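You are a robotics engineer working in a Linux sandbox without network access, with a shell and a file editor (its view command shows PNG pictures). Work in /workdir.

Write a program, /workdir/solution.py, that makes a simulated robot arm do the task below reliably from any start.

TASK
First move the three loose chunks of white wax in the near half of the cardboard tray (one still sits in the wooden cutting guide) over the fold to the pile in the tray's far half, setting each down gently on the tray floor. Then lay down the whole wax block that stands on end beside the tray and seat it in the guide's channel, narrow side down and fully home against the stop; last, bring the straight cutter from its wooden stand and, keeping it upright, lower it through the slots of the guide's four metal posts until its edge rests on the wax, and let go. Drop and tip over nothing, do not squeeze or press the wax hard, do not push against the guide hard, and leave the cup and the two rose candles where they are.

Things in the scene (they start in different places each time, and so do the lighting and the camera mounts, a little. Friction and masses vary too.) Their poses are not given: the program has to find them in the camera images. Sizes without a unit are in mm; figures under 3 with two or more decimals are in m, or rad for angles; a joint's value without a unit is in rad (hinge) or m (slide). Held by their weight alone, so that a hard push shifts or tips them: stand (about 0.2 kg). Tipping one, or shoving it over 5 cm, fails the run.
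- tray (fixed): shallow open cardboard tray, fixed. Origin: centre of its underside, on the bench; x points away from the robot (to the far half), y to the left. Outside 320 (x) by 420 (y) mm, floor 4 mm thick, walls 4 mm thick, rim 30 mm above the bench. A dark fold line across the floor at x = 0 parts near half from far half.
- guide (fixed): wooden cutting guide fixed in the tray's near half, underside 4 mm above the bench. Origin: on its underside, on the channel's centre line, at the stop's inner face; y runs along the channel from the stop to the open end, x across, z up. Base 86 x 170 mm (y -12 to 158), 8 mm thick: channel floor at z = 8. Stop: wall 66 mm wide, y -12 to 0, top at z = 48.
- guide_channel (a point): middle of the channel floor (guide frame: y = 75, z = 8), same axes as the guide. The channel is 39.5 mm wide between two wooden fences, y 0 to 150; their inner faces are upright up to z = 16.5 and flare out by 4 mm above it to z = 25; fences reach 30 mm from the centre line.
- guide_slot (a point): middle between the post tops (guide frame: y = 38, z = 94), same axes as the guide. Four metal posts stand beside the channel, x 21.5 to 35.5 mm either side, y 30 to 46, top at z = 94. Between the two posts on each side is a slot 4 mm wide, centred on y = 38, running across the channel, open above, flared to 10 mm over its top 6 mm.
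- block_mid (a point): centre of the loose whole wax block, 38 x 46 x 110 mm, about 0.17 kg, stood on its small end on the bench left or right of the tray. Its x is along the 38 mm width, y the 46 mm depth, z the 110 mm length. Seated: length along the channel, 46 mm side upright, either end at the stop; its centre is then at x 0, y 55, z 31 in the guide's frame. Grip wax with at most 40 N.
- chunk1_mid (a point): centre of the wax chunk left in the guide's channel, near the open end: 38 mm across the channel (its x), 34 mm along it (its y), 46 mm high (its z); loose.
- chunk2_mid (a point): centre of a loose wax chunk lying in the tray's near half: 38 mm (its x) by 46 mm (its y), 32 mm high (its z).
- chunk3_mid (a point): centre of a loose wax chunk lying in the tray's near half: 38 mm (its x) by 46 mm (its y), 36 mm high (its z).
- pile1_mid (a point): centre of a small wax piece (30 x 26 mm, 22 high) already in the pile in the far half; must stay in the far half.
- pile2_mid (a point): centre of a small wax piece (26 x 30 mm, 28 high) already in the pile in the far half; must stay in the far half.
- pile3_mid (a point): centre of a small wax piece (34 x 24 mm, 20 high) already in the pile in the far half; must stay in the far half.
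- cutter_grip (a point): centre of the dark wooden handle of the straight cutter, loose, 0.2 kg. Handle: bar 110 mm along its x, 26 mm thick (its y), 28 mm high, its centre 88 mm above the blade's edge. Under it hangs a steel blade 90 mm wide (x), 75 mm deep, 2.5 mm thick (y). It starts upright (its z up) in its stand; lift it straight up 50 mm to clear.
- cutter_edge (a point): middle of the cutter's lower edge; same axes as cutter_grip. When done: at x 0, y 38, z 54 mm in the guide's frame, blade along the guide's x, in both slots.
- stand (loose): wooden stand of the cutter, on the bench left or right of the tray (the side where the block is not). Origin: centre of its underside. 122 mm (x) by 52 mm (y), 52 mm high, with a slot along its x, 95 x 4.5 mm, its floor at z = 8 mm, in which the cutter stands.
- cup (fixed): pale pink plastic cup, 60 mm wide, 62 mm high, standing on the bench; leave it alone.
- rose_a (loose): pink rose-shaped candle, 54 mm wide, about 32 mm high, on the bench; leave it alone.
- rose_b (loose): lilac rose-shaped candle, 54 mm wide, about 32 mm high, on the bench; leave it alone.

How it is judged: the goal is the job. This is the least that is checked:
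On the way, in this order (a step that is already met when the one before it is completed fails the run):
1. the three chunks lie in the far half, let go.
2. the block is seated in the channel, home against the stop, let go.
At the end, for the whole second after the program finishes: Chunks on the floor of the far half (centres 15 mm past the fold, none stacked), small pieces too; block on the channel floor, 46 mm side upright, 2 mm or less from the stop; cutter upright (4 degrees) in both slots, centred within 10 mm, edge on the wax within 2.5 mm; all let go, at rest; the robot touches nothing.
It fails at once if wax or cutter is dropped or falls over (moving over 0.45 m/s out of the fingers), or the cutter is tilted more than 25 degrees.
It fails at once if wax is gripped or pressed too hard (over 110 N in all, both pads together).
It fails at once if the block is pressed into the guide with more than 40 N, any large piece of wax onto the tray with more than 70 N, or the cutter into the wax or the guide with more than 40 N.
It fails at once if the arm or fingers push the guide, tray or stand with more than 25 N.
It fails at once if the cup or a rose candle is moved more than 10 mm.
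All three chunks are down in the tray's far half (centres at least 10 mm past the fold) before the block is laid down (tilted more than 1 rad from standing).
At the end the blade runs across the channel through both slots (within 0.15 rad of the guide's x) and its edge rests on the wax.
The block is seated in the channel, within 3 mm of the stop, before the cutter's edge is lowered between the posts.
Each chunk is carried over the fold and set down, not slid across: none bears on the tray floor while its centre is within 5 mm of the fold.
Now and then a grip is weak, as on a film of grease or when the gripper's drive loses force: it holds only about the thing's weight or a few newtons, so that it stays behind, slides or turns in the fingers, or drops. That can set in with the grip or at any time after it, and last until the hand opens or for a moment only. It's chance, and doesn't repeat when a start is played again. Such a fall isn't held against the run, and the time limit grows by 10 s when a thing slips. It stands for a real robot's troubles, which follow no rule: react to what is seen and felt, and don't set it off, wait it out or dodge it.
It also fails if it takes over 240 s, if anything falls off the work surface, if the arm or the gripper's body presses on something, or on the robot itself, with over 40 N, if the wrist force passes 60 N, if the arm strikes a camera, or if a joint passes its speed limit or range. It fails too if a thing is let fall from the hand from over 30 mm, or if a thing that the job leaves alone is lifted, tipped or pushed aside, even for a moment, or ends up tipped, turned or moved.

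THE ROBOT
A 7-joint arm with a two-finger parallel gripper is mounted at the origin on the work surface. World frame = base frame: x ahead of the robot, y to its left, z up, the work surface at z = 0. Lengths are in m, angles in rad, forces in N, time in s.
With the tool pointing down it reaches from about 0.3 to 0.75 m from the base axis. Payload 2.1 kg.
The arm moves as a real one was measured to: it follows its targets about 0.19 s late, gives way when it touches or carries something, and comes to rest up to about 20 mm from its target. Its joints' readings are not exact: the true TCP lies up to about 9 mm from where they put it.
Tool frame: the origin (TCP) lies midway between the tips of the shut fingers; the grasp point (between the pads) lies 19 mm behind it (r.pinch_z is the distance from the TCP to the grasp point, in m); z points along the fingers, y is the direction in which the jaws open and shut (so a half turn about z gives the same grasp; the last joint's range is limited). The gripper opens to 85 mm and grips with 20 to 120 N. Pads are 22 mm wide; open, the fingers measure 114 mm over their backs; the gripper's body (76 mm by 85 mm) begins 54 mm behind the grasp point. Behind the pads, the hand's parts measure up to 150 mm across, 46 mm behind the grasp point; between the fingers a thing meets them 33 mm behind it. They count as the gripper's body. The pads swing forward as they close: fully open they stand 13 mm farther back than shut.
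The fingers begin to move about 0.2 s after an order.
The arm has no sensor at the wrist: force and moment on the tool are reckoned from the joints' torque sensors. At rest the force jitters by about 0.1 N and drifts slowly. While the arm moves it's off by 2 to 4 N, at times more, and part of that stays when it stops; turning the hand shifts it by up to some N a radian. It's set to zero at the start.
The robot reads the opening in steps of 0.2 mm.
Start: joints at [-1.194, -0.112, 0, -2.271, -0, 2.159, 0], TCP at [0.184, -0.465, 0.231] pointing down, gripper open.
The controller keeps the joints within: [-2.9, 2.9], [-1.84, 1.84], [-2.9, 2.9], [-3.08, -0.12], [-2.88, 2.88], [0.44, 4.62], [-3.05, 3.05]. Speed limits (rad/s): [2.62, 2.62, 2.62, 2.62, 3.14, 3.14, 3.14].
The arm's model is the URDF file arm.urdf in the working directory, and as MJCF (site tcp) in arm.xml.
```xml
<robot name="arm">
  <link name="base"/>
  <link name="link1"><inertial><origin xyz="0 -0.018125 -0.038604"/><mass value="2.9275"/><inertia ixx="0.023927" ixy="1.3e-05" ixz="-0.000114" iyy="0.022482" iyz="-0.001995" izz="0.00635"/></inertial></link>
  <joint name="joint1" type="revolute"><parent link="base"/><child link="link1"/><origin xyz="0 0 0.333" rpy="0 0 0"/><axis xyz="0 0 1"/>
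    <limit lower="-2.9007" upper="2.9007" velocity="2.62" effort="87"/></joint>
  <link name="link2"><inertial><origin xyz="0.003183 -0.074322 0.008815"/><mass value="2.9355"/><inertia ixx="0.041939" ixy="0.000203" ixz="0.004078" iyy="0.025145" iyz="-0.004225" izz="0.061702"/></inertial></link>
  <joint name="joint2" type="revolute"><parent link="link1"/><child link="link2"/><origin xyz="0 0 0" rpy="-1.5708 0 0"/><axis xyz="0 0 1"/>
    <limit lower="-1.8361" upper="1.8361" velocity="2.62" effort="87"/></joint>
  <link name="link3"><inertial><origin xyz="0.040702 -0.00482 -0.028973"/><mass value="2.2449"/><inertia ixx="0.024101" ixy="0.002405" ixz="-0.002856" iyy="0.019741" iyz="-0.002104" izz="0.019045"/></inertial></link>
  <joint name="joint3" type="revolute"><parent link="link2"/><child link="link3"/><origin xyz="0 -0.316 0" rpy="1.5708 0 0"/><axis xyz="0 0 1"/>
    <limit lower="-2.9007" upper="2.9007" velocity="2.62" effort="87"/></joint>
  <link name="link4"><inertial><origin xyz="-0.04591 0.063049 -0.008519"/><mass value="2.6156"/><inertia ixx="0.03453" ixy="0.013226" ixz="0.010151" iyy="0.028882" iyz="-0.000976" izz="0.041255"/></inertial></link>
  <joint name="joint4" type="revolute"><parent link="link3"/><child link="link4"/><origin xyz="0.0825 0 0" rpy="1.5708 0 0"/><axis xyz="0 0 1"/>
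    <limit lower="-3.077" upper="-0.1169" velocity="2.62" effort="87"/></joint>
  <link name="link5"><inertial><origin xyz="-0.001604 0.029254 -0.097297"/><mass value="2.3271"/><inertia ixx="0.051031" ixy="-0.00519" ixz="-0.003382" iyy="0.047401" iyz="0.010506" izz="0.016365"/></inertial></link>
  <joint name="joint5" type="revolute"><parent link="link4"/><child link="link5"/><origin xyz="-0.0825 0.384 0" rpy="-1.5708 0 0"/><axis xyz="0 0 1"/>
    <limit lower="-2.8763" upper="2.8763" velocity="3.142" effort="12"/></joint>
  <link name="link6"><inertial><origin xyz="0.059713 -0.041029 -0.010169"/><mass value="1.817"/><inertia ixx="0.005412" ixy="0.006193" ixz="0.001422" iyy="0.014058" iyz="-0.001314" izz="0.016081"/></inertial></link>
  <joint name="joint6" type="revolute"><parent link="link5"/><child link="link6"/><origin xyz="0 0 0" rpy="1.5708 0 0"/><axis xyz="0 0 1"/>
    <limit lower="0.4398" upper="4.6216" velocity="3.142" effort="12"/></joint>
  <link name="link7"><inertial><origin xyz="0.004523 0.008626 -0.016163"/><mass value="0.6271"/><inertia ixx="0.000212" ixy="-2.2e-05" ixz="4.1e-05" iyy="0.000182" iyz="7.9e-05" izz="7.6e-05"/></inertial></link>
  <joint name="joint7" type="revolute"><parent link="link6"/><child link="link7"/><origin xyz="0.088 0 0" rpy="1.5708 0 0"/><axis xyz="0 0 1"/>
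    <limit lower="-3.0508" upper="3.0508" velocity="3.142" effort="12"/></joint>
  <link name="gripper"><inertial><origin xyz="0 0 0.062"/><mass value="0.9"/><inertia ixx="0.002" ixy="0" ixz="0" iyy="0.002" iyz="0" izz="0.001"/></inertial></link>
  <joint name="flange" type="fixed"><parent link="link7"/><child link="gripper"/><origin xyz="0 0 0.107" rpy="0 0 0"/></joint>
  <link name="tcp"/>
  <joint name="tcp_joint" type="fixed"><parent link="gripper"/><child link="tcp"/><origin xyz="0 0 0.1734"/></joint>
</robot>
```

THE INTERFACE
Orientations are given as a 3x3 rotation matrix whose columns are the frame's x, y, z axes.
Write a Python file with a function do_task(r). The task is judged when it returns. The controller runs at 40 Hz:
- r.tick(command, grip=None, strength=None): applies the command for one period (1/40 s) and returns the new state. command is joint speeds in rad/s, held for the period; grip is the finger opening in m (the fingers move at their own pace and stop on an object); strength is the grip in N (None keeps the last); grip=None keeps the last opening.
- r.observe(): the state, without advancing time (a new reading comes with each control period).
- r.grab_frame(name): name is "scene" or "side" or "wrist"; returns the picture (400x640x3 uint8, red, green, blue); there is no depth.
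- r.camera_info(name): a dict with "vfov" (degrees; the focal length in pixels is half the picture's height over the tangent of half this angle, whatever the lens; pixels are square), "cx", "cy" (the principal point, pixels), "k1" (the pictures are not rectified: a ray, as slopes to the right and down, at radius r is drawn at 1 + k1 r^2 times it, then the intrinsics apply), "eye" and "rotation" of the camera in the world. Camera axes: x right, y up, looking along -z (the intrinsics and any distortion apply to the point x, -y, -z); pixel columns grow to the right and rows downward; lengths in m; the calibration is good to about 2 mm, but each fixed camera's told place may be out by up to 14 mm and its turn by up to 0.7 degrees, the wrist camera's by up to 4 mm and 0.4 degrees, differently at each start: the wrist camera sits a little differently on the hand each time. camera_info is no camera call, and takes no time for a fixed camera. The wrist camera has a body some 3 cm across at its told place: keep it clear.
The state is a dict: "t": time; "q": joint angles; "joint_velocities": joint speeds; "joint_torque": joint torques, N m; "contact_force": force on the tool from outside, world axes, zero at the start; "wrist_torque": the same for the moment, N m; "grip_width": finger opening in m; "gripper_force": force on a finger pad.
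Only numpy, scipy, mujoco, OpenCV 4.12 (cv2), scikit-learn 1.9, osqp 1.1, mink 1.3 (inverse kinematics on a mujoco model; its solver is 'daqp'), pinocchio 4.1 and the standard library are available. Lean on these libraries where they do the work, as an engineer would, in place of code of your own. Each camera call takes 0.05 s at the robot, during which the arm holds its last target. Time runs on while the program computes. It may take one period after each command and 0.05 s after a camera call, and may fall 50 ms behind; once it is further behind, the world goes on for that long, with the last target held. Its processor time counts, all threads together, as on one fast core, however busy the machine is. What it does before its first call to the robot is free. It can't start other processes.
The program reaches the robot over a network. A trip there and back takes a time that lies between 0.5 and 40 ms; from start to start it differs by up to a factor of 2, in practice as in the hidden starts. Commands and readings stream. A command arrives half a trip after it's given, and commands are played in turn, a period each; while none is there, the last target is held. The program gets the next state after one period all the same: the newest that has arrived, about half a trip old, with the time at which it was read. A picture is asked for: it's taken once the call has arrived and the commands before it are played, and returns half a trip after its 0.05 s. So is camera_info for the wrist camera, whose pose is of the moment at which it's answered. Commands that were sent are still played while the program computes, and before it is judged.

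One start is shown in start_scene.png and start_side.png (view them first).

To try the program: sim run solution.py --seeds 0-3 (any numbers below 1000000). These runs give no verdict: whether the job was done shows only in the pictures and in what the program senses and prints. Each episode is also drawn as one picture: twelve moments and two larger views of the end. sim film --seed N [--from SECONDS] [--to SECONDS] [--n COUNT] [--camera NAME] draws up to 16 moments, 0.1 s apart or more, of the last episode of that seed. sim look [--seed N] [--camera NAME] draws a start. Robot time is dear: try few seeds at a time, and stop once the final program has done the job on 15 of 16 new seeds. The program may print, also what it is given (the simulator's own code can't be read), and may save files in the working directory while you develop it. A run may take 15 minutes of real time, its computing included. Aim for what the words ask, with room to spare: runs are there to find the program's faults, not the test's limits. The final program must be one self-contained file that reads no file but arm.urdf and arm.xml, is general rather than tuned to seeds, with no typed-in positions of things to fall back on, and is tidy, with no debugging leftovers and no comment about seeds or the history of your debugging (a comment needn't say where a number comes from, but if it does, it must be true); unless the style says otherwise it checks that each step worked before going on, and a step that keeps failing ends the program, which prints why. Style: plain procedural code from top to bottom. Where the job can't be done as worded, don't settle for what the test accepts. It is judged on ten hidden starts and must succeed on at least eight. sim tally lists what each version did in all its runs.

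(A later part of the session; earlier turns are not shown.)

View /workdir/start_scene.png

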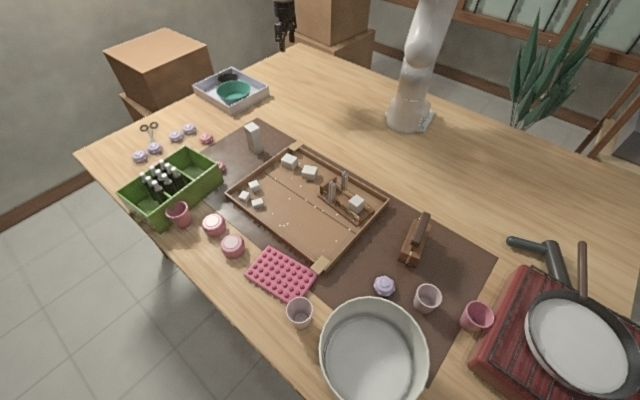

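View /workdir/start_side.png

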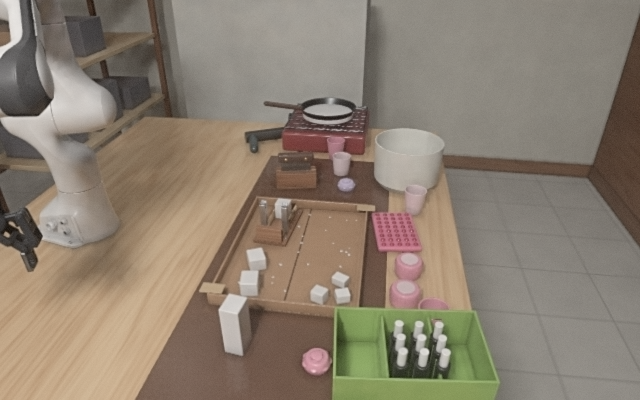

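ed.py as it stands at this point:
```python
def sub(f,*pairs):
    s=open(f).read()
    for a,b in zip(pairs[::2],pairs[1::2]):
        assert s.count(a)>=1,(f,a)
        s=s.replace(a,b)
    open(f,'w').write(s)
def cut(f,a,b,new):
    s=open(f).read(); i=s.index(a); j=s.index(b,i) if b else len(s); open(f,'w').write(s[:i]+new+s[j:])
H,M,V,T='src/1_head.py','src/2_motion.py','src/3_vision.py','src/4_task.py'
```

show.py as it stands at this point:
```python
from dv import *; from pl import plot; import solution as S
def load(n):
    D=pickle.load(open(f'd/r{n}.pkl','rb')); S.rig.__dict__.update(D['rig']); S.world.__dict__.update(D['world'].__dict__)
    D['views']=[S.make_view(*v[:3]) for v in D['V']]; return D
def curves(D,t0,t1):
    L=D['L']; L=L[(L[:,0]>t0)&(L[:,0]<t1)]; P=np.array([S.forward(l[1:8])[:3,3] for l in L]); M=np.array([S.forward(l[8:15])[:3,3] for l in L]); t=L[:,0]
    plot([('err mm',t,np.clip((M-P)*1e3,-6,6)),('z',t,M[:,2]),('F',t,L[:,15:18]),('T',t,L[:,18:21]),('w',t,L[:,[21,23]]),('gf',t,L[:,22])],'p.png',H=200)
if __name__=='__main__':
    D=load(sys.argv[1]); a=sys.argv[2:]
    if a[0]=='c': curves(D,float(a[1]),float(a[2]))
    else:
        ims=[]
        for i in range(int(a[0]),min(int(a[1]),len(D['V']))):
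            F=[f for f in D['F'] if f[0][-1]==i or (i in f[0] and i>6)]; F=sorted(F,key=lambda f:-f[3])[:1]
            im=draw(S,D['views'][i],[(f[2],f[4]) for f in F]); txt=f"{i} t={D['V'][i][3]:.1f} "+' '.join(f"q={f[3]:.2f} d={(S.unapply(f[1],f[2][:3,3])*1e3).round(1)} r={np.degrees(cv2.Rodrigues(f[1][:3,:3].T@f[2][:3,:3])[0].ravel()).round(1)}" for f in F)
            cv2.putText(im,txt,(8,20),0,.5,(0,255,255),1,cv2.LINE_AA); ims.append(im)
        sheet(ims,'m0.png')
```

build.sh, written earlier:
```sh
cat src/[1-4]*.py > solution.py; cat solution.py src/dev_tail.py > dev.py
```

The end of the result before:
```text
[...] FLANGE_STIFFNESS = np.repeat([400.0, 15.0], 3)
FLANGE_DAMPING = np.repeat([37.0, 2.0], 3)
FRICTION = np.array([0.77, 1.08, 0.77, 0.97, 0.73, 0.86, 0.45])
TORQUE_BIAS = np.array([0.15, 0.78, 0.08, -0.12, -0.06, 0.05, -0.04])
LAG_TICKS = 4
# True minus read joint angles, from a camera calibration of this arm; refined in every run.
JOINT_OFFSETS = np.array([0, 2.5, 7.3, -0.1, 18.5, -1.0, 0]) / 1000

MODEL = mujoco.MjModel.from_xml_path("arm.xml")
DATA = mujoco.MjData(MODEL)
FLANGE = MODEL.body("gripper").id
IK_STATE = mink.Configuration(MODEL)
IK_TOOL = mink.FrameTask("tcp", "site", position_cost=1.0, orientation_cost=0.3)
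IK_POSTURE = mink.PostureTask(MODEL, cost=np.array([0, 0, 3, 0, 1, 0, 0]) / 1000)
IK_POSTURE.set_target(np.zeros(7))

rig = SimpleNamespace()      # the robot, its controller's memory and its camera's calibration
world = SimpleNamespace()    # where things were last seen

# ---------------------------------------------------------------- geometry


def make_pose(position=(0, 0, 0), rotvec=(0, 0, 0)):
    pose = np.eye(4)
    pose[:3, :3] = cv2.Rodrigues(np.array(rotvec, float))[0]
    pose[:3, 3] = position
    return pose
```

```bash
cd /workdir; wc -l src/[1-4]*; grep -o '^def [a-z_]*' solution.py | sort | uniq -d; sed -n '623p;663p;1116p' solution.py; sed -n '/# -* moving/,/# -* seeing/p' solution.py
```

```text
  242 src/1_head.py
  158 src/2_motion.py
  334 src/3_vision.py
  493 src/4_task.py
 1227 total
    on_edge = np.concatenate([match_edges(v, c, (pose, model), others, 2.5, spacing)[-1] for v, c in zip(views, cameras)])
        centres = white_cores(views, places + [0, 0, half], grid((-0.007, 0.007), (-0.007, 0.007), 0.007) + [0, 0, half])
    if abs(pose[0, 3]) < 0.002 and abs(pose[2, 3] - SEATED[2, 3]) < 0.002 and np.abs(pose[[0, 1], [0, 2]]).min() > 0.998:
# ---------------------------------------------------------------- moving


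def connect(r):
    rig.r, rig.state, rig.offsets = r, r.observe(), JOINT_OFFSETS
    info = r.camera_info("wrist")
    camera = np.eye(4)
    camera[:3, :3], camera[:3, 3] = info["rotation"], info["eye"]
    rig.mount = np.linalg.inv(forward(rig.state["q"])) @ camera
    rig.focal = 200 / np.tan(np.radians(info["vfov"]) / 2)
    rig.centre, rig.k1 = np.array([info["cx"], info["cy"]]), info["k1"]
    rig.target, rig.integral = np.array(rig.state["q"]), np.zeros(7)
    rig.forces = deque([np.zeros(3)], maxlen=12)
    rig.opening, rig.strength, rig.held_width = OPEN, WAX_GRIP, None
    relax()


def joints():
    return rig.state["q"] + rig.offsets


def relax():
    """Make the place where the arm now is the place where it should be."""
    rig.plan = deque([joints()] * (LAG_TICKS + 1), maxlen=LAG_TICKS + 1)
    rig.hand = hand_of(forward(joints()))


def tick(q, stiff=True):
    """One period on the way through q: offsets the arm's target so that it overcomes friction and lag."""
    speed = (q - rig.plan[-1]) / DT
    acceleration = (speed - (rig.plan[-1] - rig.plan[-2]) / DT) / DT
    rig.plan.append(q)
    error = np.clip(rig.plan[0] - joints(), -0.02, 0.02) * stiff
    rig.integral = np.clip(rig.integral + 3.0 * DT * error / (1 + (np.abs(speed).max() / 0.3) ** 2), -0.02, 0.02)

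    forward(q)
    mujoco.mj_comPos(MODEL, DATA)
    mujoco.mj_makeM(MODEL, DATA)
    jacobian, inertial = np.zeros((6, 7)), np.zeros(7)
    mujoco.mj_jacBody(MODEL, DATA, jacobian[:3], jacobian[3:], FLANGE)
    mujoco.mj_mulM(MODEL, DATA, inertial, np.clip(acceleration, -5, 5))
    stiffness = np.diag(JOINT_STIFFNESS) + jacobian.T * FLANGE_STIFFNESS @ jacobian
    damping = np.diag(JOINT_DAMPING) + jacobian.T * FLANGE_DAMPING @ jacobian
    friction = 0.9 * FRICTION * np.clip(speed / 0.006 + error / 0.0015, -1, 1)
    torque = inertial + damping @ speed + friction - TORQUE_BIAS
    target = q - rig.offsets + np.linalg.solve(stiffness, torque) + rig.integral + 0.3 * error

    command = np.clip((target - rig.target) / DT, -2.0, 2.0)
    rig.target = rig.target + command * DT
    rig.state = rig.r.tick(command, grip=rig.opening, strength=rig.strength)
    rig.forces.append(np.array(rig.state["contact_force"]))


def wait(seconds, stiff=True):
    for _ in range(round(seconds / DT)):
        tick(rig.plan[-1], stiff)


def settle(tolerance=0.0006, limit=1.2):
    """Wait until the hand is at rest where it should be, or the time limit is up."""
    wait(0.15)
    for _ in range(round(limit / DT)):
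        miss = np.linalg.inv(forward(rig.plan[-1])) @ forward(joints())
        near = np.linalg.norm(miss[:3, 3]) < tolerance and np.abs(miss[:3, :3] - np.eye(3)).max() < 8 * tolerance
        if near and np.abs(rig.state["joint_velocities"]).max() < 0.008:
            return
        wait(DT)


def lost_grip():
    return rig.held_width is not None and rig.state["grip_width"] < rig.held_width - 0.008


def weak_grip():
    return rig.state["gripper_force"] < 0.6 * rig.strength


def move(goal, speed, guard=None, give=None):
    """Move the hand in a straight line; see follow()."""
    return follow(line_path(rig.hand, goal, rig.plan[-1]), goal, speed, guard, give)


def swing(goal, speed):
    """Move the hand to a goal that is far away or differently turned; see follow()."""
    end = posture(goal)
    return follow(None if end is None else swing_path(rig.plan[-1], end), goal, speed)


def follow(path, goal, speed, guard=None, give=None):
    """Run along a joint path. Returns "arrived", "touched", or "lost" if the thing in the hand is gone.

    It has touched when the force against the motion has grown by the guard. If a give is named the arm is
    left soft, so that what it meets can steer it, and it has also touched when it is held back by that much.
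    """
    if path is None:
        raise RuntimeError(f"the arm can't reach {np.round(goal, 3)}")
    shift = goal[:3] - rig.hand[:3]
    direction = shift / (np.linalg.norm(shift) + 1e-9)
    cruise = max(np.linalg.norm(shift) / speed, np.abs(np.diff(path, axis=0)).max() * (len(path) - 1) / 1.3, 0.1)
    ramp = np.hanning(2 + round((0.25 + 1.2 * speed) / DT))
    progress = np.cumsum(np.convolve(np.ones(round(cruise / DT)), ramp))
    steps = CubicSpline(np.linspace(0, 1, len(path)), path)(progress / progress[-1])
    rest = np.mean(rig.forces, axis=0)
    rig.hand = goal
    for q in steps:
        tick(q, stiff=give is None)
        if lost_grip():
            halt()
            return "lost"
        push = (rest - np.mean(list(rig.forces)[-3:], axis=0)) @ direction
        behind = (forward(rig.plan[1]) - forward(joints()))[:3, 3] @ direction
        if (guard and push > (guard if behind > 0.002 else 2 * guard)) or (give and behind > give):
            relax()
            wait(0.2, stiff=False)
            relax()
            return "touched"
    if give:
        wait(0.15, stiff=False)
        relax()
    return "arrived"


def halt():
    speed = rig.plan[-1] - rig.plan[-2]
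    for share in np.linspace(1, 0, 10):
        tick(rig.plan[-1] + share * speed)
    wait(0.2)
    relax()


def set_fingers(opening, speed=0.1):
    for step in np.linspace(rig.opening, opening, 2 + int(abs(opening - rig.opening) / speed / DT)):
        rig.opening = step
        wait(DT, stiff=False)


def grip(width, strength):
    """Close gently on a thing of the given width; True if it is then firmly between the pads."""
    rig.strength = strength
    set_fingers(width - 0.004, 0.04)
    set_fingers(0.0)
    wait(0.25, stiff=False)
    relax()
    if abs(rig.state["grip_width"] - width) < 0.005 and not weak_grip():
        rig.held_width = rig.state["grip_width"]
    return rig.held_width is not None


def release(spread):
    """If the fingers are closing on something, open them by the spread."""
    rig.held_width = None
    if rig.opening == 0:
        rig.opening = rig.state["grip_width"]
        set_fingers(min(rig.opening + spread, OPEN), 0.05)
        wait(0.35, stiff=False)
        relax()


# ---------------------------------------------------------------- seeing
```

```bash
cd /workdir; python - <<'E'
from ed import *
sub(V,"""    on_edge = np.concatenate([match_edges(v, c, (pose, model), others, 2.5, spacing)[-1] for v, c in zip(views, cameras)])
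""","""    matches = [match_edges(v, c, (pose, model), others, 2.5, spacing) for v, c in zip(views, cameras)]
    on_edge = np.concatenate([match[-1] for match in matches])
""","""        centres = white_cores(views, places + [0, 0, half], grid((-0.007, 0.007), (-0.007, 0.007), 0.007) + [0, 0, half])
""","""        top = grid((-0.007, 0.007), (-0.007, 0.007), 0.007) + [0, 0, half]
        centres = white_cores(views, places + [0, 0, half], top)
""")
sub(T,"""    if abs(pose[0, 3]) < 0.002 and abs(pose[2, 3] - SEATED[2, 3]) < 0.002 and np.abs(pose[[0, 1], [0, 2]]).min() > 0.998:
        return pose[1, 3] - SEATED[1, 3]
    return None
""","""    aside, gap, raised = pose[:3, 3] - SEATED[:3, 3]
    aligned = min(abs(pose[0, 0]), abs(pose[1, 2])) > 0.998
    return gap if aligned and max(abs(aside), abs(raised)) < 0.002 else None
""")
E
sh build.sh; sim run solution.py --seeds 100-103
```

```text
seed 100: ran (100.09 s, 2.72 s of it while the program computed)
  peaks (forces smoothed over 0.04 s; joint_speed as a share of its limit): {'wrist_N': 5.72, 'joint_speed': 0.51}
  printed:
      14.2 s  camera calibrated on 90 pairs of marks, to 0.07 mm
      32.3 s  the guide chunk lies in the far half
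      45.4 s  the first loose chunk lies in the far half
      59.0 s  the second loose chunk lies in the far half
      77.5 s  the block is seated, 0.6 mm from the stop
      98.4 s  the cutter rests on the wax, 2.4 mm off centre
      98.4 s  done
seed 101: ran (116.27 s, 2.96 s of it while the program computed)
  peaks (forces smoothed over 0.04 s; joint_speed as a share of its limit): {'wrist_N': 5.93, 'joint_speed': 0.52}
  printed:
      14.0 s  camera calibrated on 97 pairs of marks, to 0.08 mm
      18.4 s  searching for the guide chunk
      30.5 s  poor grip: 38 mm, 16 N
      46.3 s  the guide chunk lies in the far half
      59.9 s  the first loose chunk lies in the far half
      72.7 s  the second loose chunk lies in the far half
      93.3 s  the block is seated, 0.3 mm from the stop
     114.6 s  the cutter rests on the wax, 1.9 mm off centre
     114.6 s  done
seed 102: ran (101.38 s, 2.76 s of it while the program computed)
  peaks (forces smoothed over 0.04 s; joint_speed as a share of its limit): {'wrist_N': 5.68, 'joint_speed': 0.5}
  printed:
      14.1 s  camera calibrated on 74 pairs of marks, to 0.09 mm
      30.6 s  the guide chunk lies in the far half
      44.0 s  the first loose chunk lies in the far half
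      58.8 s  the second loose chunk lies in the far half
      78.6 s  the block is seated, 0.4 mm from the stop
      99.7 s  the cutter rests on the wax, 2.6 mm off centre
      99.7 s  done
seed 103: ran (121.94 s, 2.86 s of it while the program computed)
  peaks (forces smoothed over 0.04 s; joint_speed as a share of its limit): {'wrist_N': 6.23, 'joint_speed': 0.51}
  printed:
      14.1 s  camera calibrated on 94 pairs of marks, to 0.10 mm
      22.9 s  poor grip: 38 mm, 12 N
      29.7 s  poor grip: 38 mm, 17 N
      46.5 s  the guide chunk lies in the far half
      52.6 s  poor grip: 38 mm, 6 N
      67.4 s  the first loose chunk lies in the far half
      80.9 s  the second loose chunk lies in the far half
      99.0 s  the block is seated, 0.2 mm from the stop
     120.3 s  the cutter rests on the wax, 2.5 mm off centre
     120.3 s  done
seed 100 drawn, picture: /workdir/pics/film_21_100.png
seed 101 drawn, picture: /workdir/pics/film_21_101.png
seed 102 drawn, picture: /workdir/pics/film_21_102.png
seed 103 drawn, picture: /workdir/pics/film_21_103.png
4 run
```

```bash
cd /workdir; cat > ends.py <<'E'
import cv2,sys,glob,numpy as np
ims=[cv2.imread(sorted(glob.glob(f'pics/film_*_{s}.png'),key=lambda f:int(f.split('_')[1]))[-1])[675:] for s in sys.argv[1:]]
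cv2.imwrite('e.png',np.vstack(ims))
E
python ends.py 100 101 102 103; sim run dev.py --seeds 101,103 || (sim run dev.py --seeds 101; sim run dev.py --seeds 103); python - <<'E'
from show import *
D=load(6128);L=D['L']
for l in L[(L[:,0]>20.4)&(L[:,0]<21.8)][::2]: print('%.2f'%l[0],l[21:24].round(4))
E
```

View /workdir/e.png

```text
seed 101: ran (116.02 s, 2.76 s of it while the program computed)
  peaks (forces smoothed over 0.04 s; joint_speed as a share of its limit): {'wrist_N': 5.73, 'joint_speed': 0.52}
  printed:
      14.0 s  camera calibrated on 97 pairs of marks, to 0.08 mm
      18.4 s  searching for the guide chunk
              37.2 touched miss [ 0.2 -0.2  9.1] Fpk [1.9 0.9 8.3]
      39.4 s  the guide chunk lies in the far half
      44.9 s  poor grip: 38 mm, 6 N
              57.4 touched miss [ 0.8 -0.1  9.6] Fpk [1.2 0.7 6.1]
      59.7 s  the first loose chunk lies in the far half
              70.5 touched miss [ 0.3 -0.1  9.4] Fpk [2.8 1.1 4.7]
      72.8 s  the second loose chunk lies in the far half
              89.7 touched miss [0.6 0.3 9.7] Fpk [1.6 1.1 4. ]
              91.1 touched miss [ 0.9 15.8  0.7] Fpk [1.9 6.5 4.3]
      93.2 s  the block is seated, 0.4 mm from the stop
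              109.2 touched miss [ 1.8  0.5 10.2] Fpk [ 2.9  1.2 10. ]
     114.4 s  the cutter rests on the wax, 1.8 mm off centre
     114.4 s  done
    WEAK [44.8417] [44.8917] 5.562431663274765
    log 36
seed 103: ran (106.7 s, 2.75 s of it while the program computed)
  peaks (forces smoothed over 0.04 s; joint_speed as a share of its limit): {'wrist_N': 6.35, 'joint_speed': 0.51}
  printed:
      14.0 s  camera calibrated on 93 pairs of marks, to 0.11 mm
      22.7 s  poor grip: 38 mm, 9 N
              37.0 touched miss [0.5 0.  9.3] Fpk [1.6 0.7 4.2]
      39.2 s  the guide chunk lies in the far half
              50.5 touched miss [0.9 0.2 9.6] Fpk [1.7 0.8 5.3]
      52.8 s  the first loose chunk lies in the far half
              63.3 touched miss [ 0.9 -0.2 12.2] Fpk [ 5.3  1.3 16.7]
      65.6 s  the second loose chunk lies in the far half
              80.3 touched miss [0.1 0.4 9.9] Fpk [4.1 1.9 7.4]
              81.7 touched miss [-1.5 15.9  0.7] Fpk [3.8 6.  6.2]
      83.8 s  the block is seated, 0.2 mm from the stop
              100.0 touched miss [ 2.3 -0.1 10.3] Fpk [ 2.5  0.9 14.4]
     105.0 s  the cutter rests on the wax, 2.5 mm off centre
     105.0 s  done
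    WEAK [22.6667 58.4833] [22.7167 58.5833] 8.160671330988407
    log 2361
seed 101 drawn, picture: /workdir/pics/film_23_101.png
seed 103 drawn, picture: /workdir/pics/film_23_103.png
2 run
20.42 [0.0572 0.     0.049 ]
20.47 [0.0552 0.     0.047 ]
20.52 [0.0532 0.     0.045 ]
20.57 [0.0512 0.     0.043 ]
20.62 [0.0493 0.     0.041 ]
20.67 [0.0473 0.     0.039 ]
20.72 [0.0451 0.     0.037 ]
20.77 [0.0431 0.     0.035 ]
20.82 [0.0412 0.     0.034 ]
20.87 [0.0392 0.     0.0291]
20.92 [ 0.0377 25.2805  0.0243]
20.97 [ 0.0374 34.7741  0.0194]
21.02 [ 0.0374 35.0611  0.0146]
21.07 [ 0.0374 34.9429  0.0097]
21.12 [ 0.0374 34.9884  0.0049]
21.17 [ 0.0377 14.4268  0.    ]
21.22 [0.0379 4.2175 0.    ]
21.27 [0.0379 3.4296 0.    ]
21.32 [0.0379 3.3326 0.    ]
21.37 [0.0379 3.3114 0.    ]
21.42 [0.0379 3.2991 0.    ]
21.47 [0.0379 3.298  0.0391]
21.52 [0.0379 3.2972 0.0416]
21.57 [0.0379 3.2963 0.044 ]
21.62 [0.0379 3.2945 0.0465]
21.67 [0.0388 0.0513 0.049 ]
21.72 [0.0414 0.     0.0514]
21.77 [0.0438 0.     0.0539]
```

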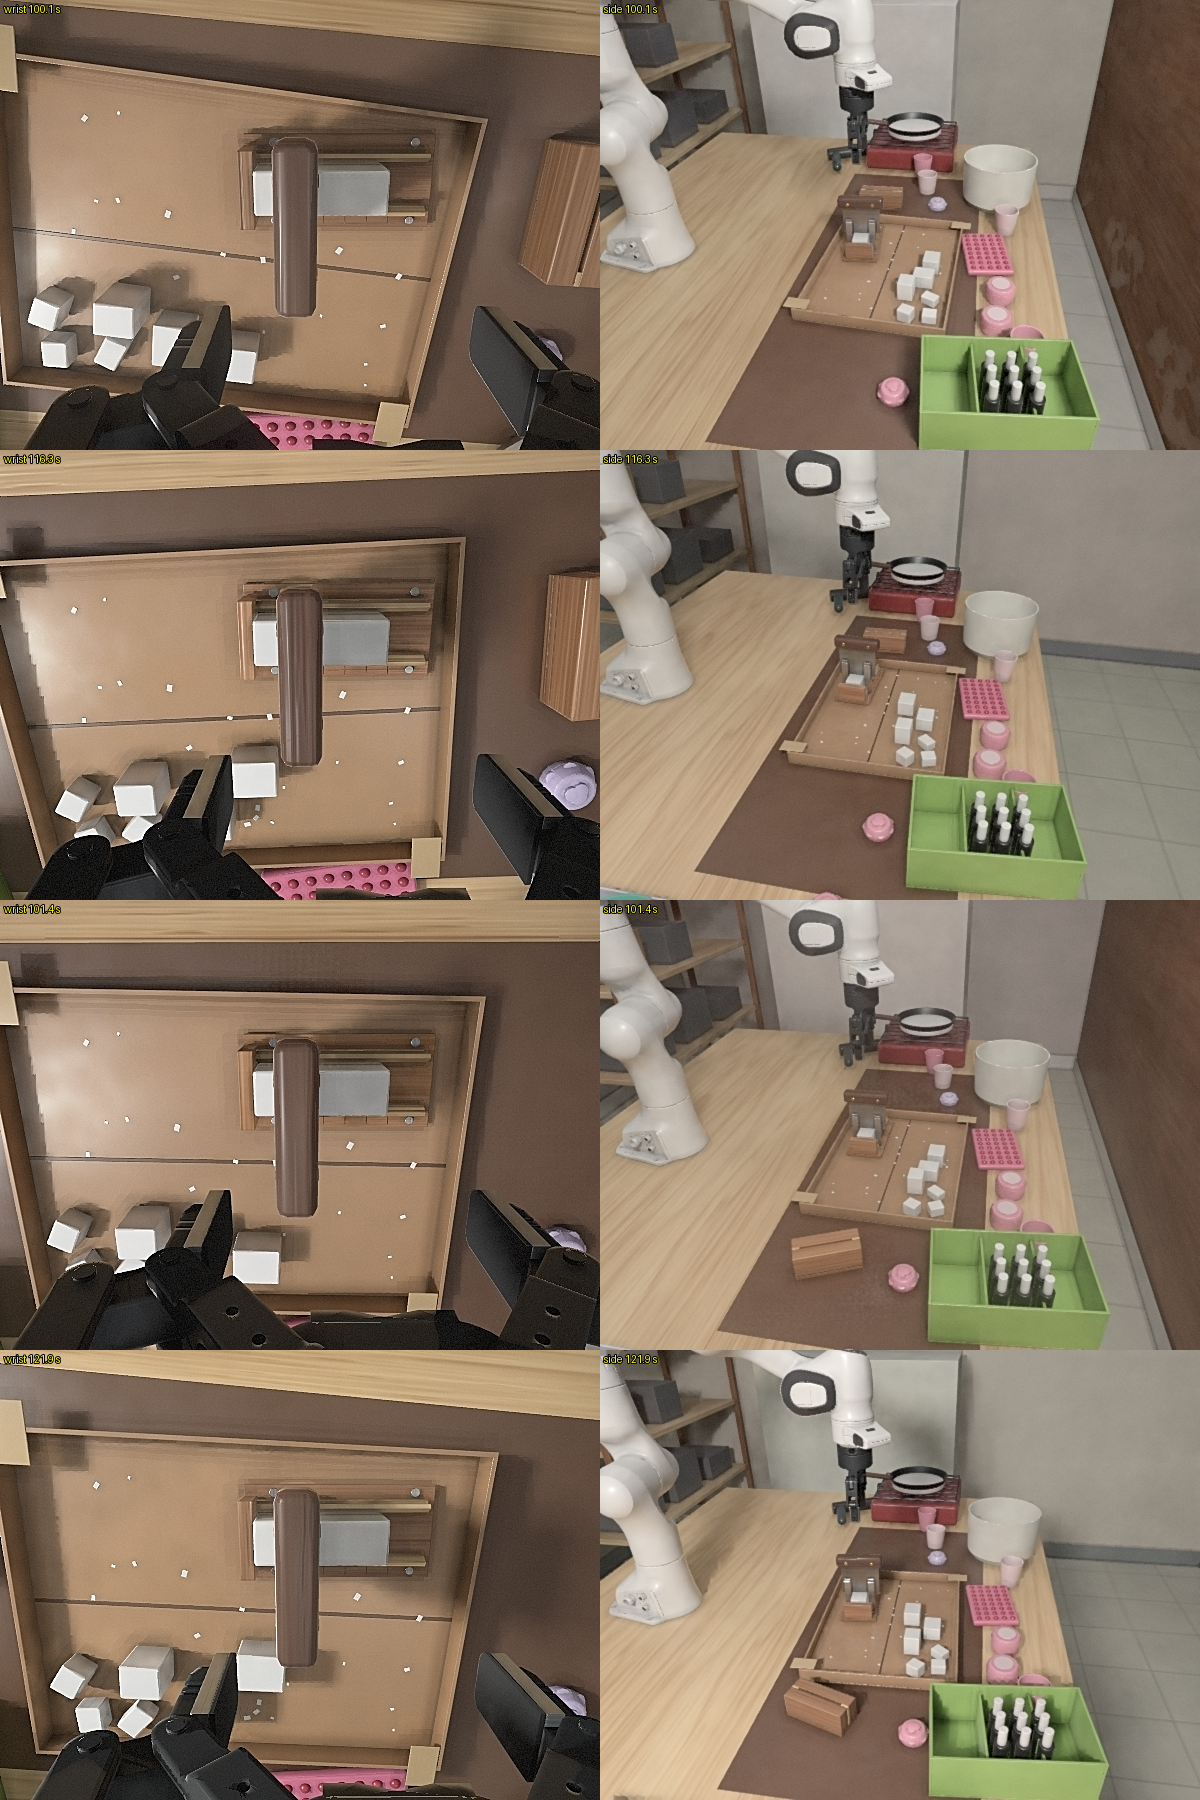

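```bash
cd /workdir; python - <<'E'
from show import *
D=load(36); W=S.world; V=D['views']
for f in D['F']:
    if abs(f[4][0][4]-.017)<1e-4 and f[0][-1]<=12: print(f[0],round(f[3],2),(S.unapply(W.guide,f[2][:3,3])*1e3).round(1),round(np.degrees(S.heading(W.guide[:3,:3].T@f[2][:3,0])),1))
f=[f for f in D['F'] if f[0]==[7]][0]
sheet([draw(S,V[7],[(f[1],f[4])],4)[400:1100,1000:1800],draw(S,V[7],[(f[2],f[4])],4)[400:1100,1000:1800]],'m0.png',2)
E
```

View /workdir/m0.png

```text
[0, 4, 2] 0.85 [ -0.4 108.7  31. ] -0.3
[0, 4, 2] 0.85 [ -0.4 108.7  31. ] 179.6
[0, 4, 2] 0.88 [  1.3 110.8  31. ] 90.9
[0, 4, 2] 0.85 [ -0.4 108.7  31. ] -0.3
[7] 0.52 [  2.2 110.7  31. ] 91.3
[8] 0.46 [  2.3 110.7  31. ] 91.5
[9, 10, 11] 0.82 [ -0.5 108.8  31. ] 0.0
[9, 10, 11] 0.82 [ -0.4 108.8  31. ] 179.9
[9, 10, 11] 0.77 [  1.7 108.7  23. ] 1.1
[9, 10, 11] 0.41 [  0.2 108.2  23. ] 86.8
[9, 10, 11] 0.49 [  2.5 115.   25. ] 3.7
[9, 10, 11] 0.58 [  2.2 102.2  25. ] 175.6
[9, 10, 11] 0.66 [  6.7 109.   17. ] 89.8
[9, 10, 11] 0.54 [ -0.8 109.1  25. ] 90.8
[9, 10, 11] 0.81 [ -2.  108.8  27. ] 1.0
[9, 10, 11] 0.46 [  6.3 108.2  19. ] 176.2
[9, 10, 11] 0.51 [  1.2 108.3  19. ] 4.4
[9, 10, 11] 0.48 [ -0.9 114.6  27. ] 92.0
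[12] 0.83 [  0.5 108.6  31. ] 1.3
[9, 10, 11, 12] 0.81 [ -0.  108.8  31. ] 0.5
```

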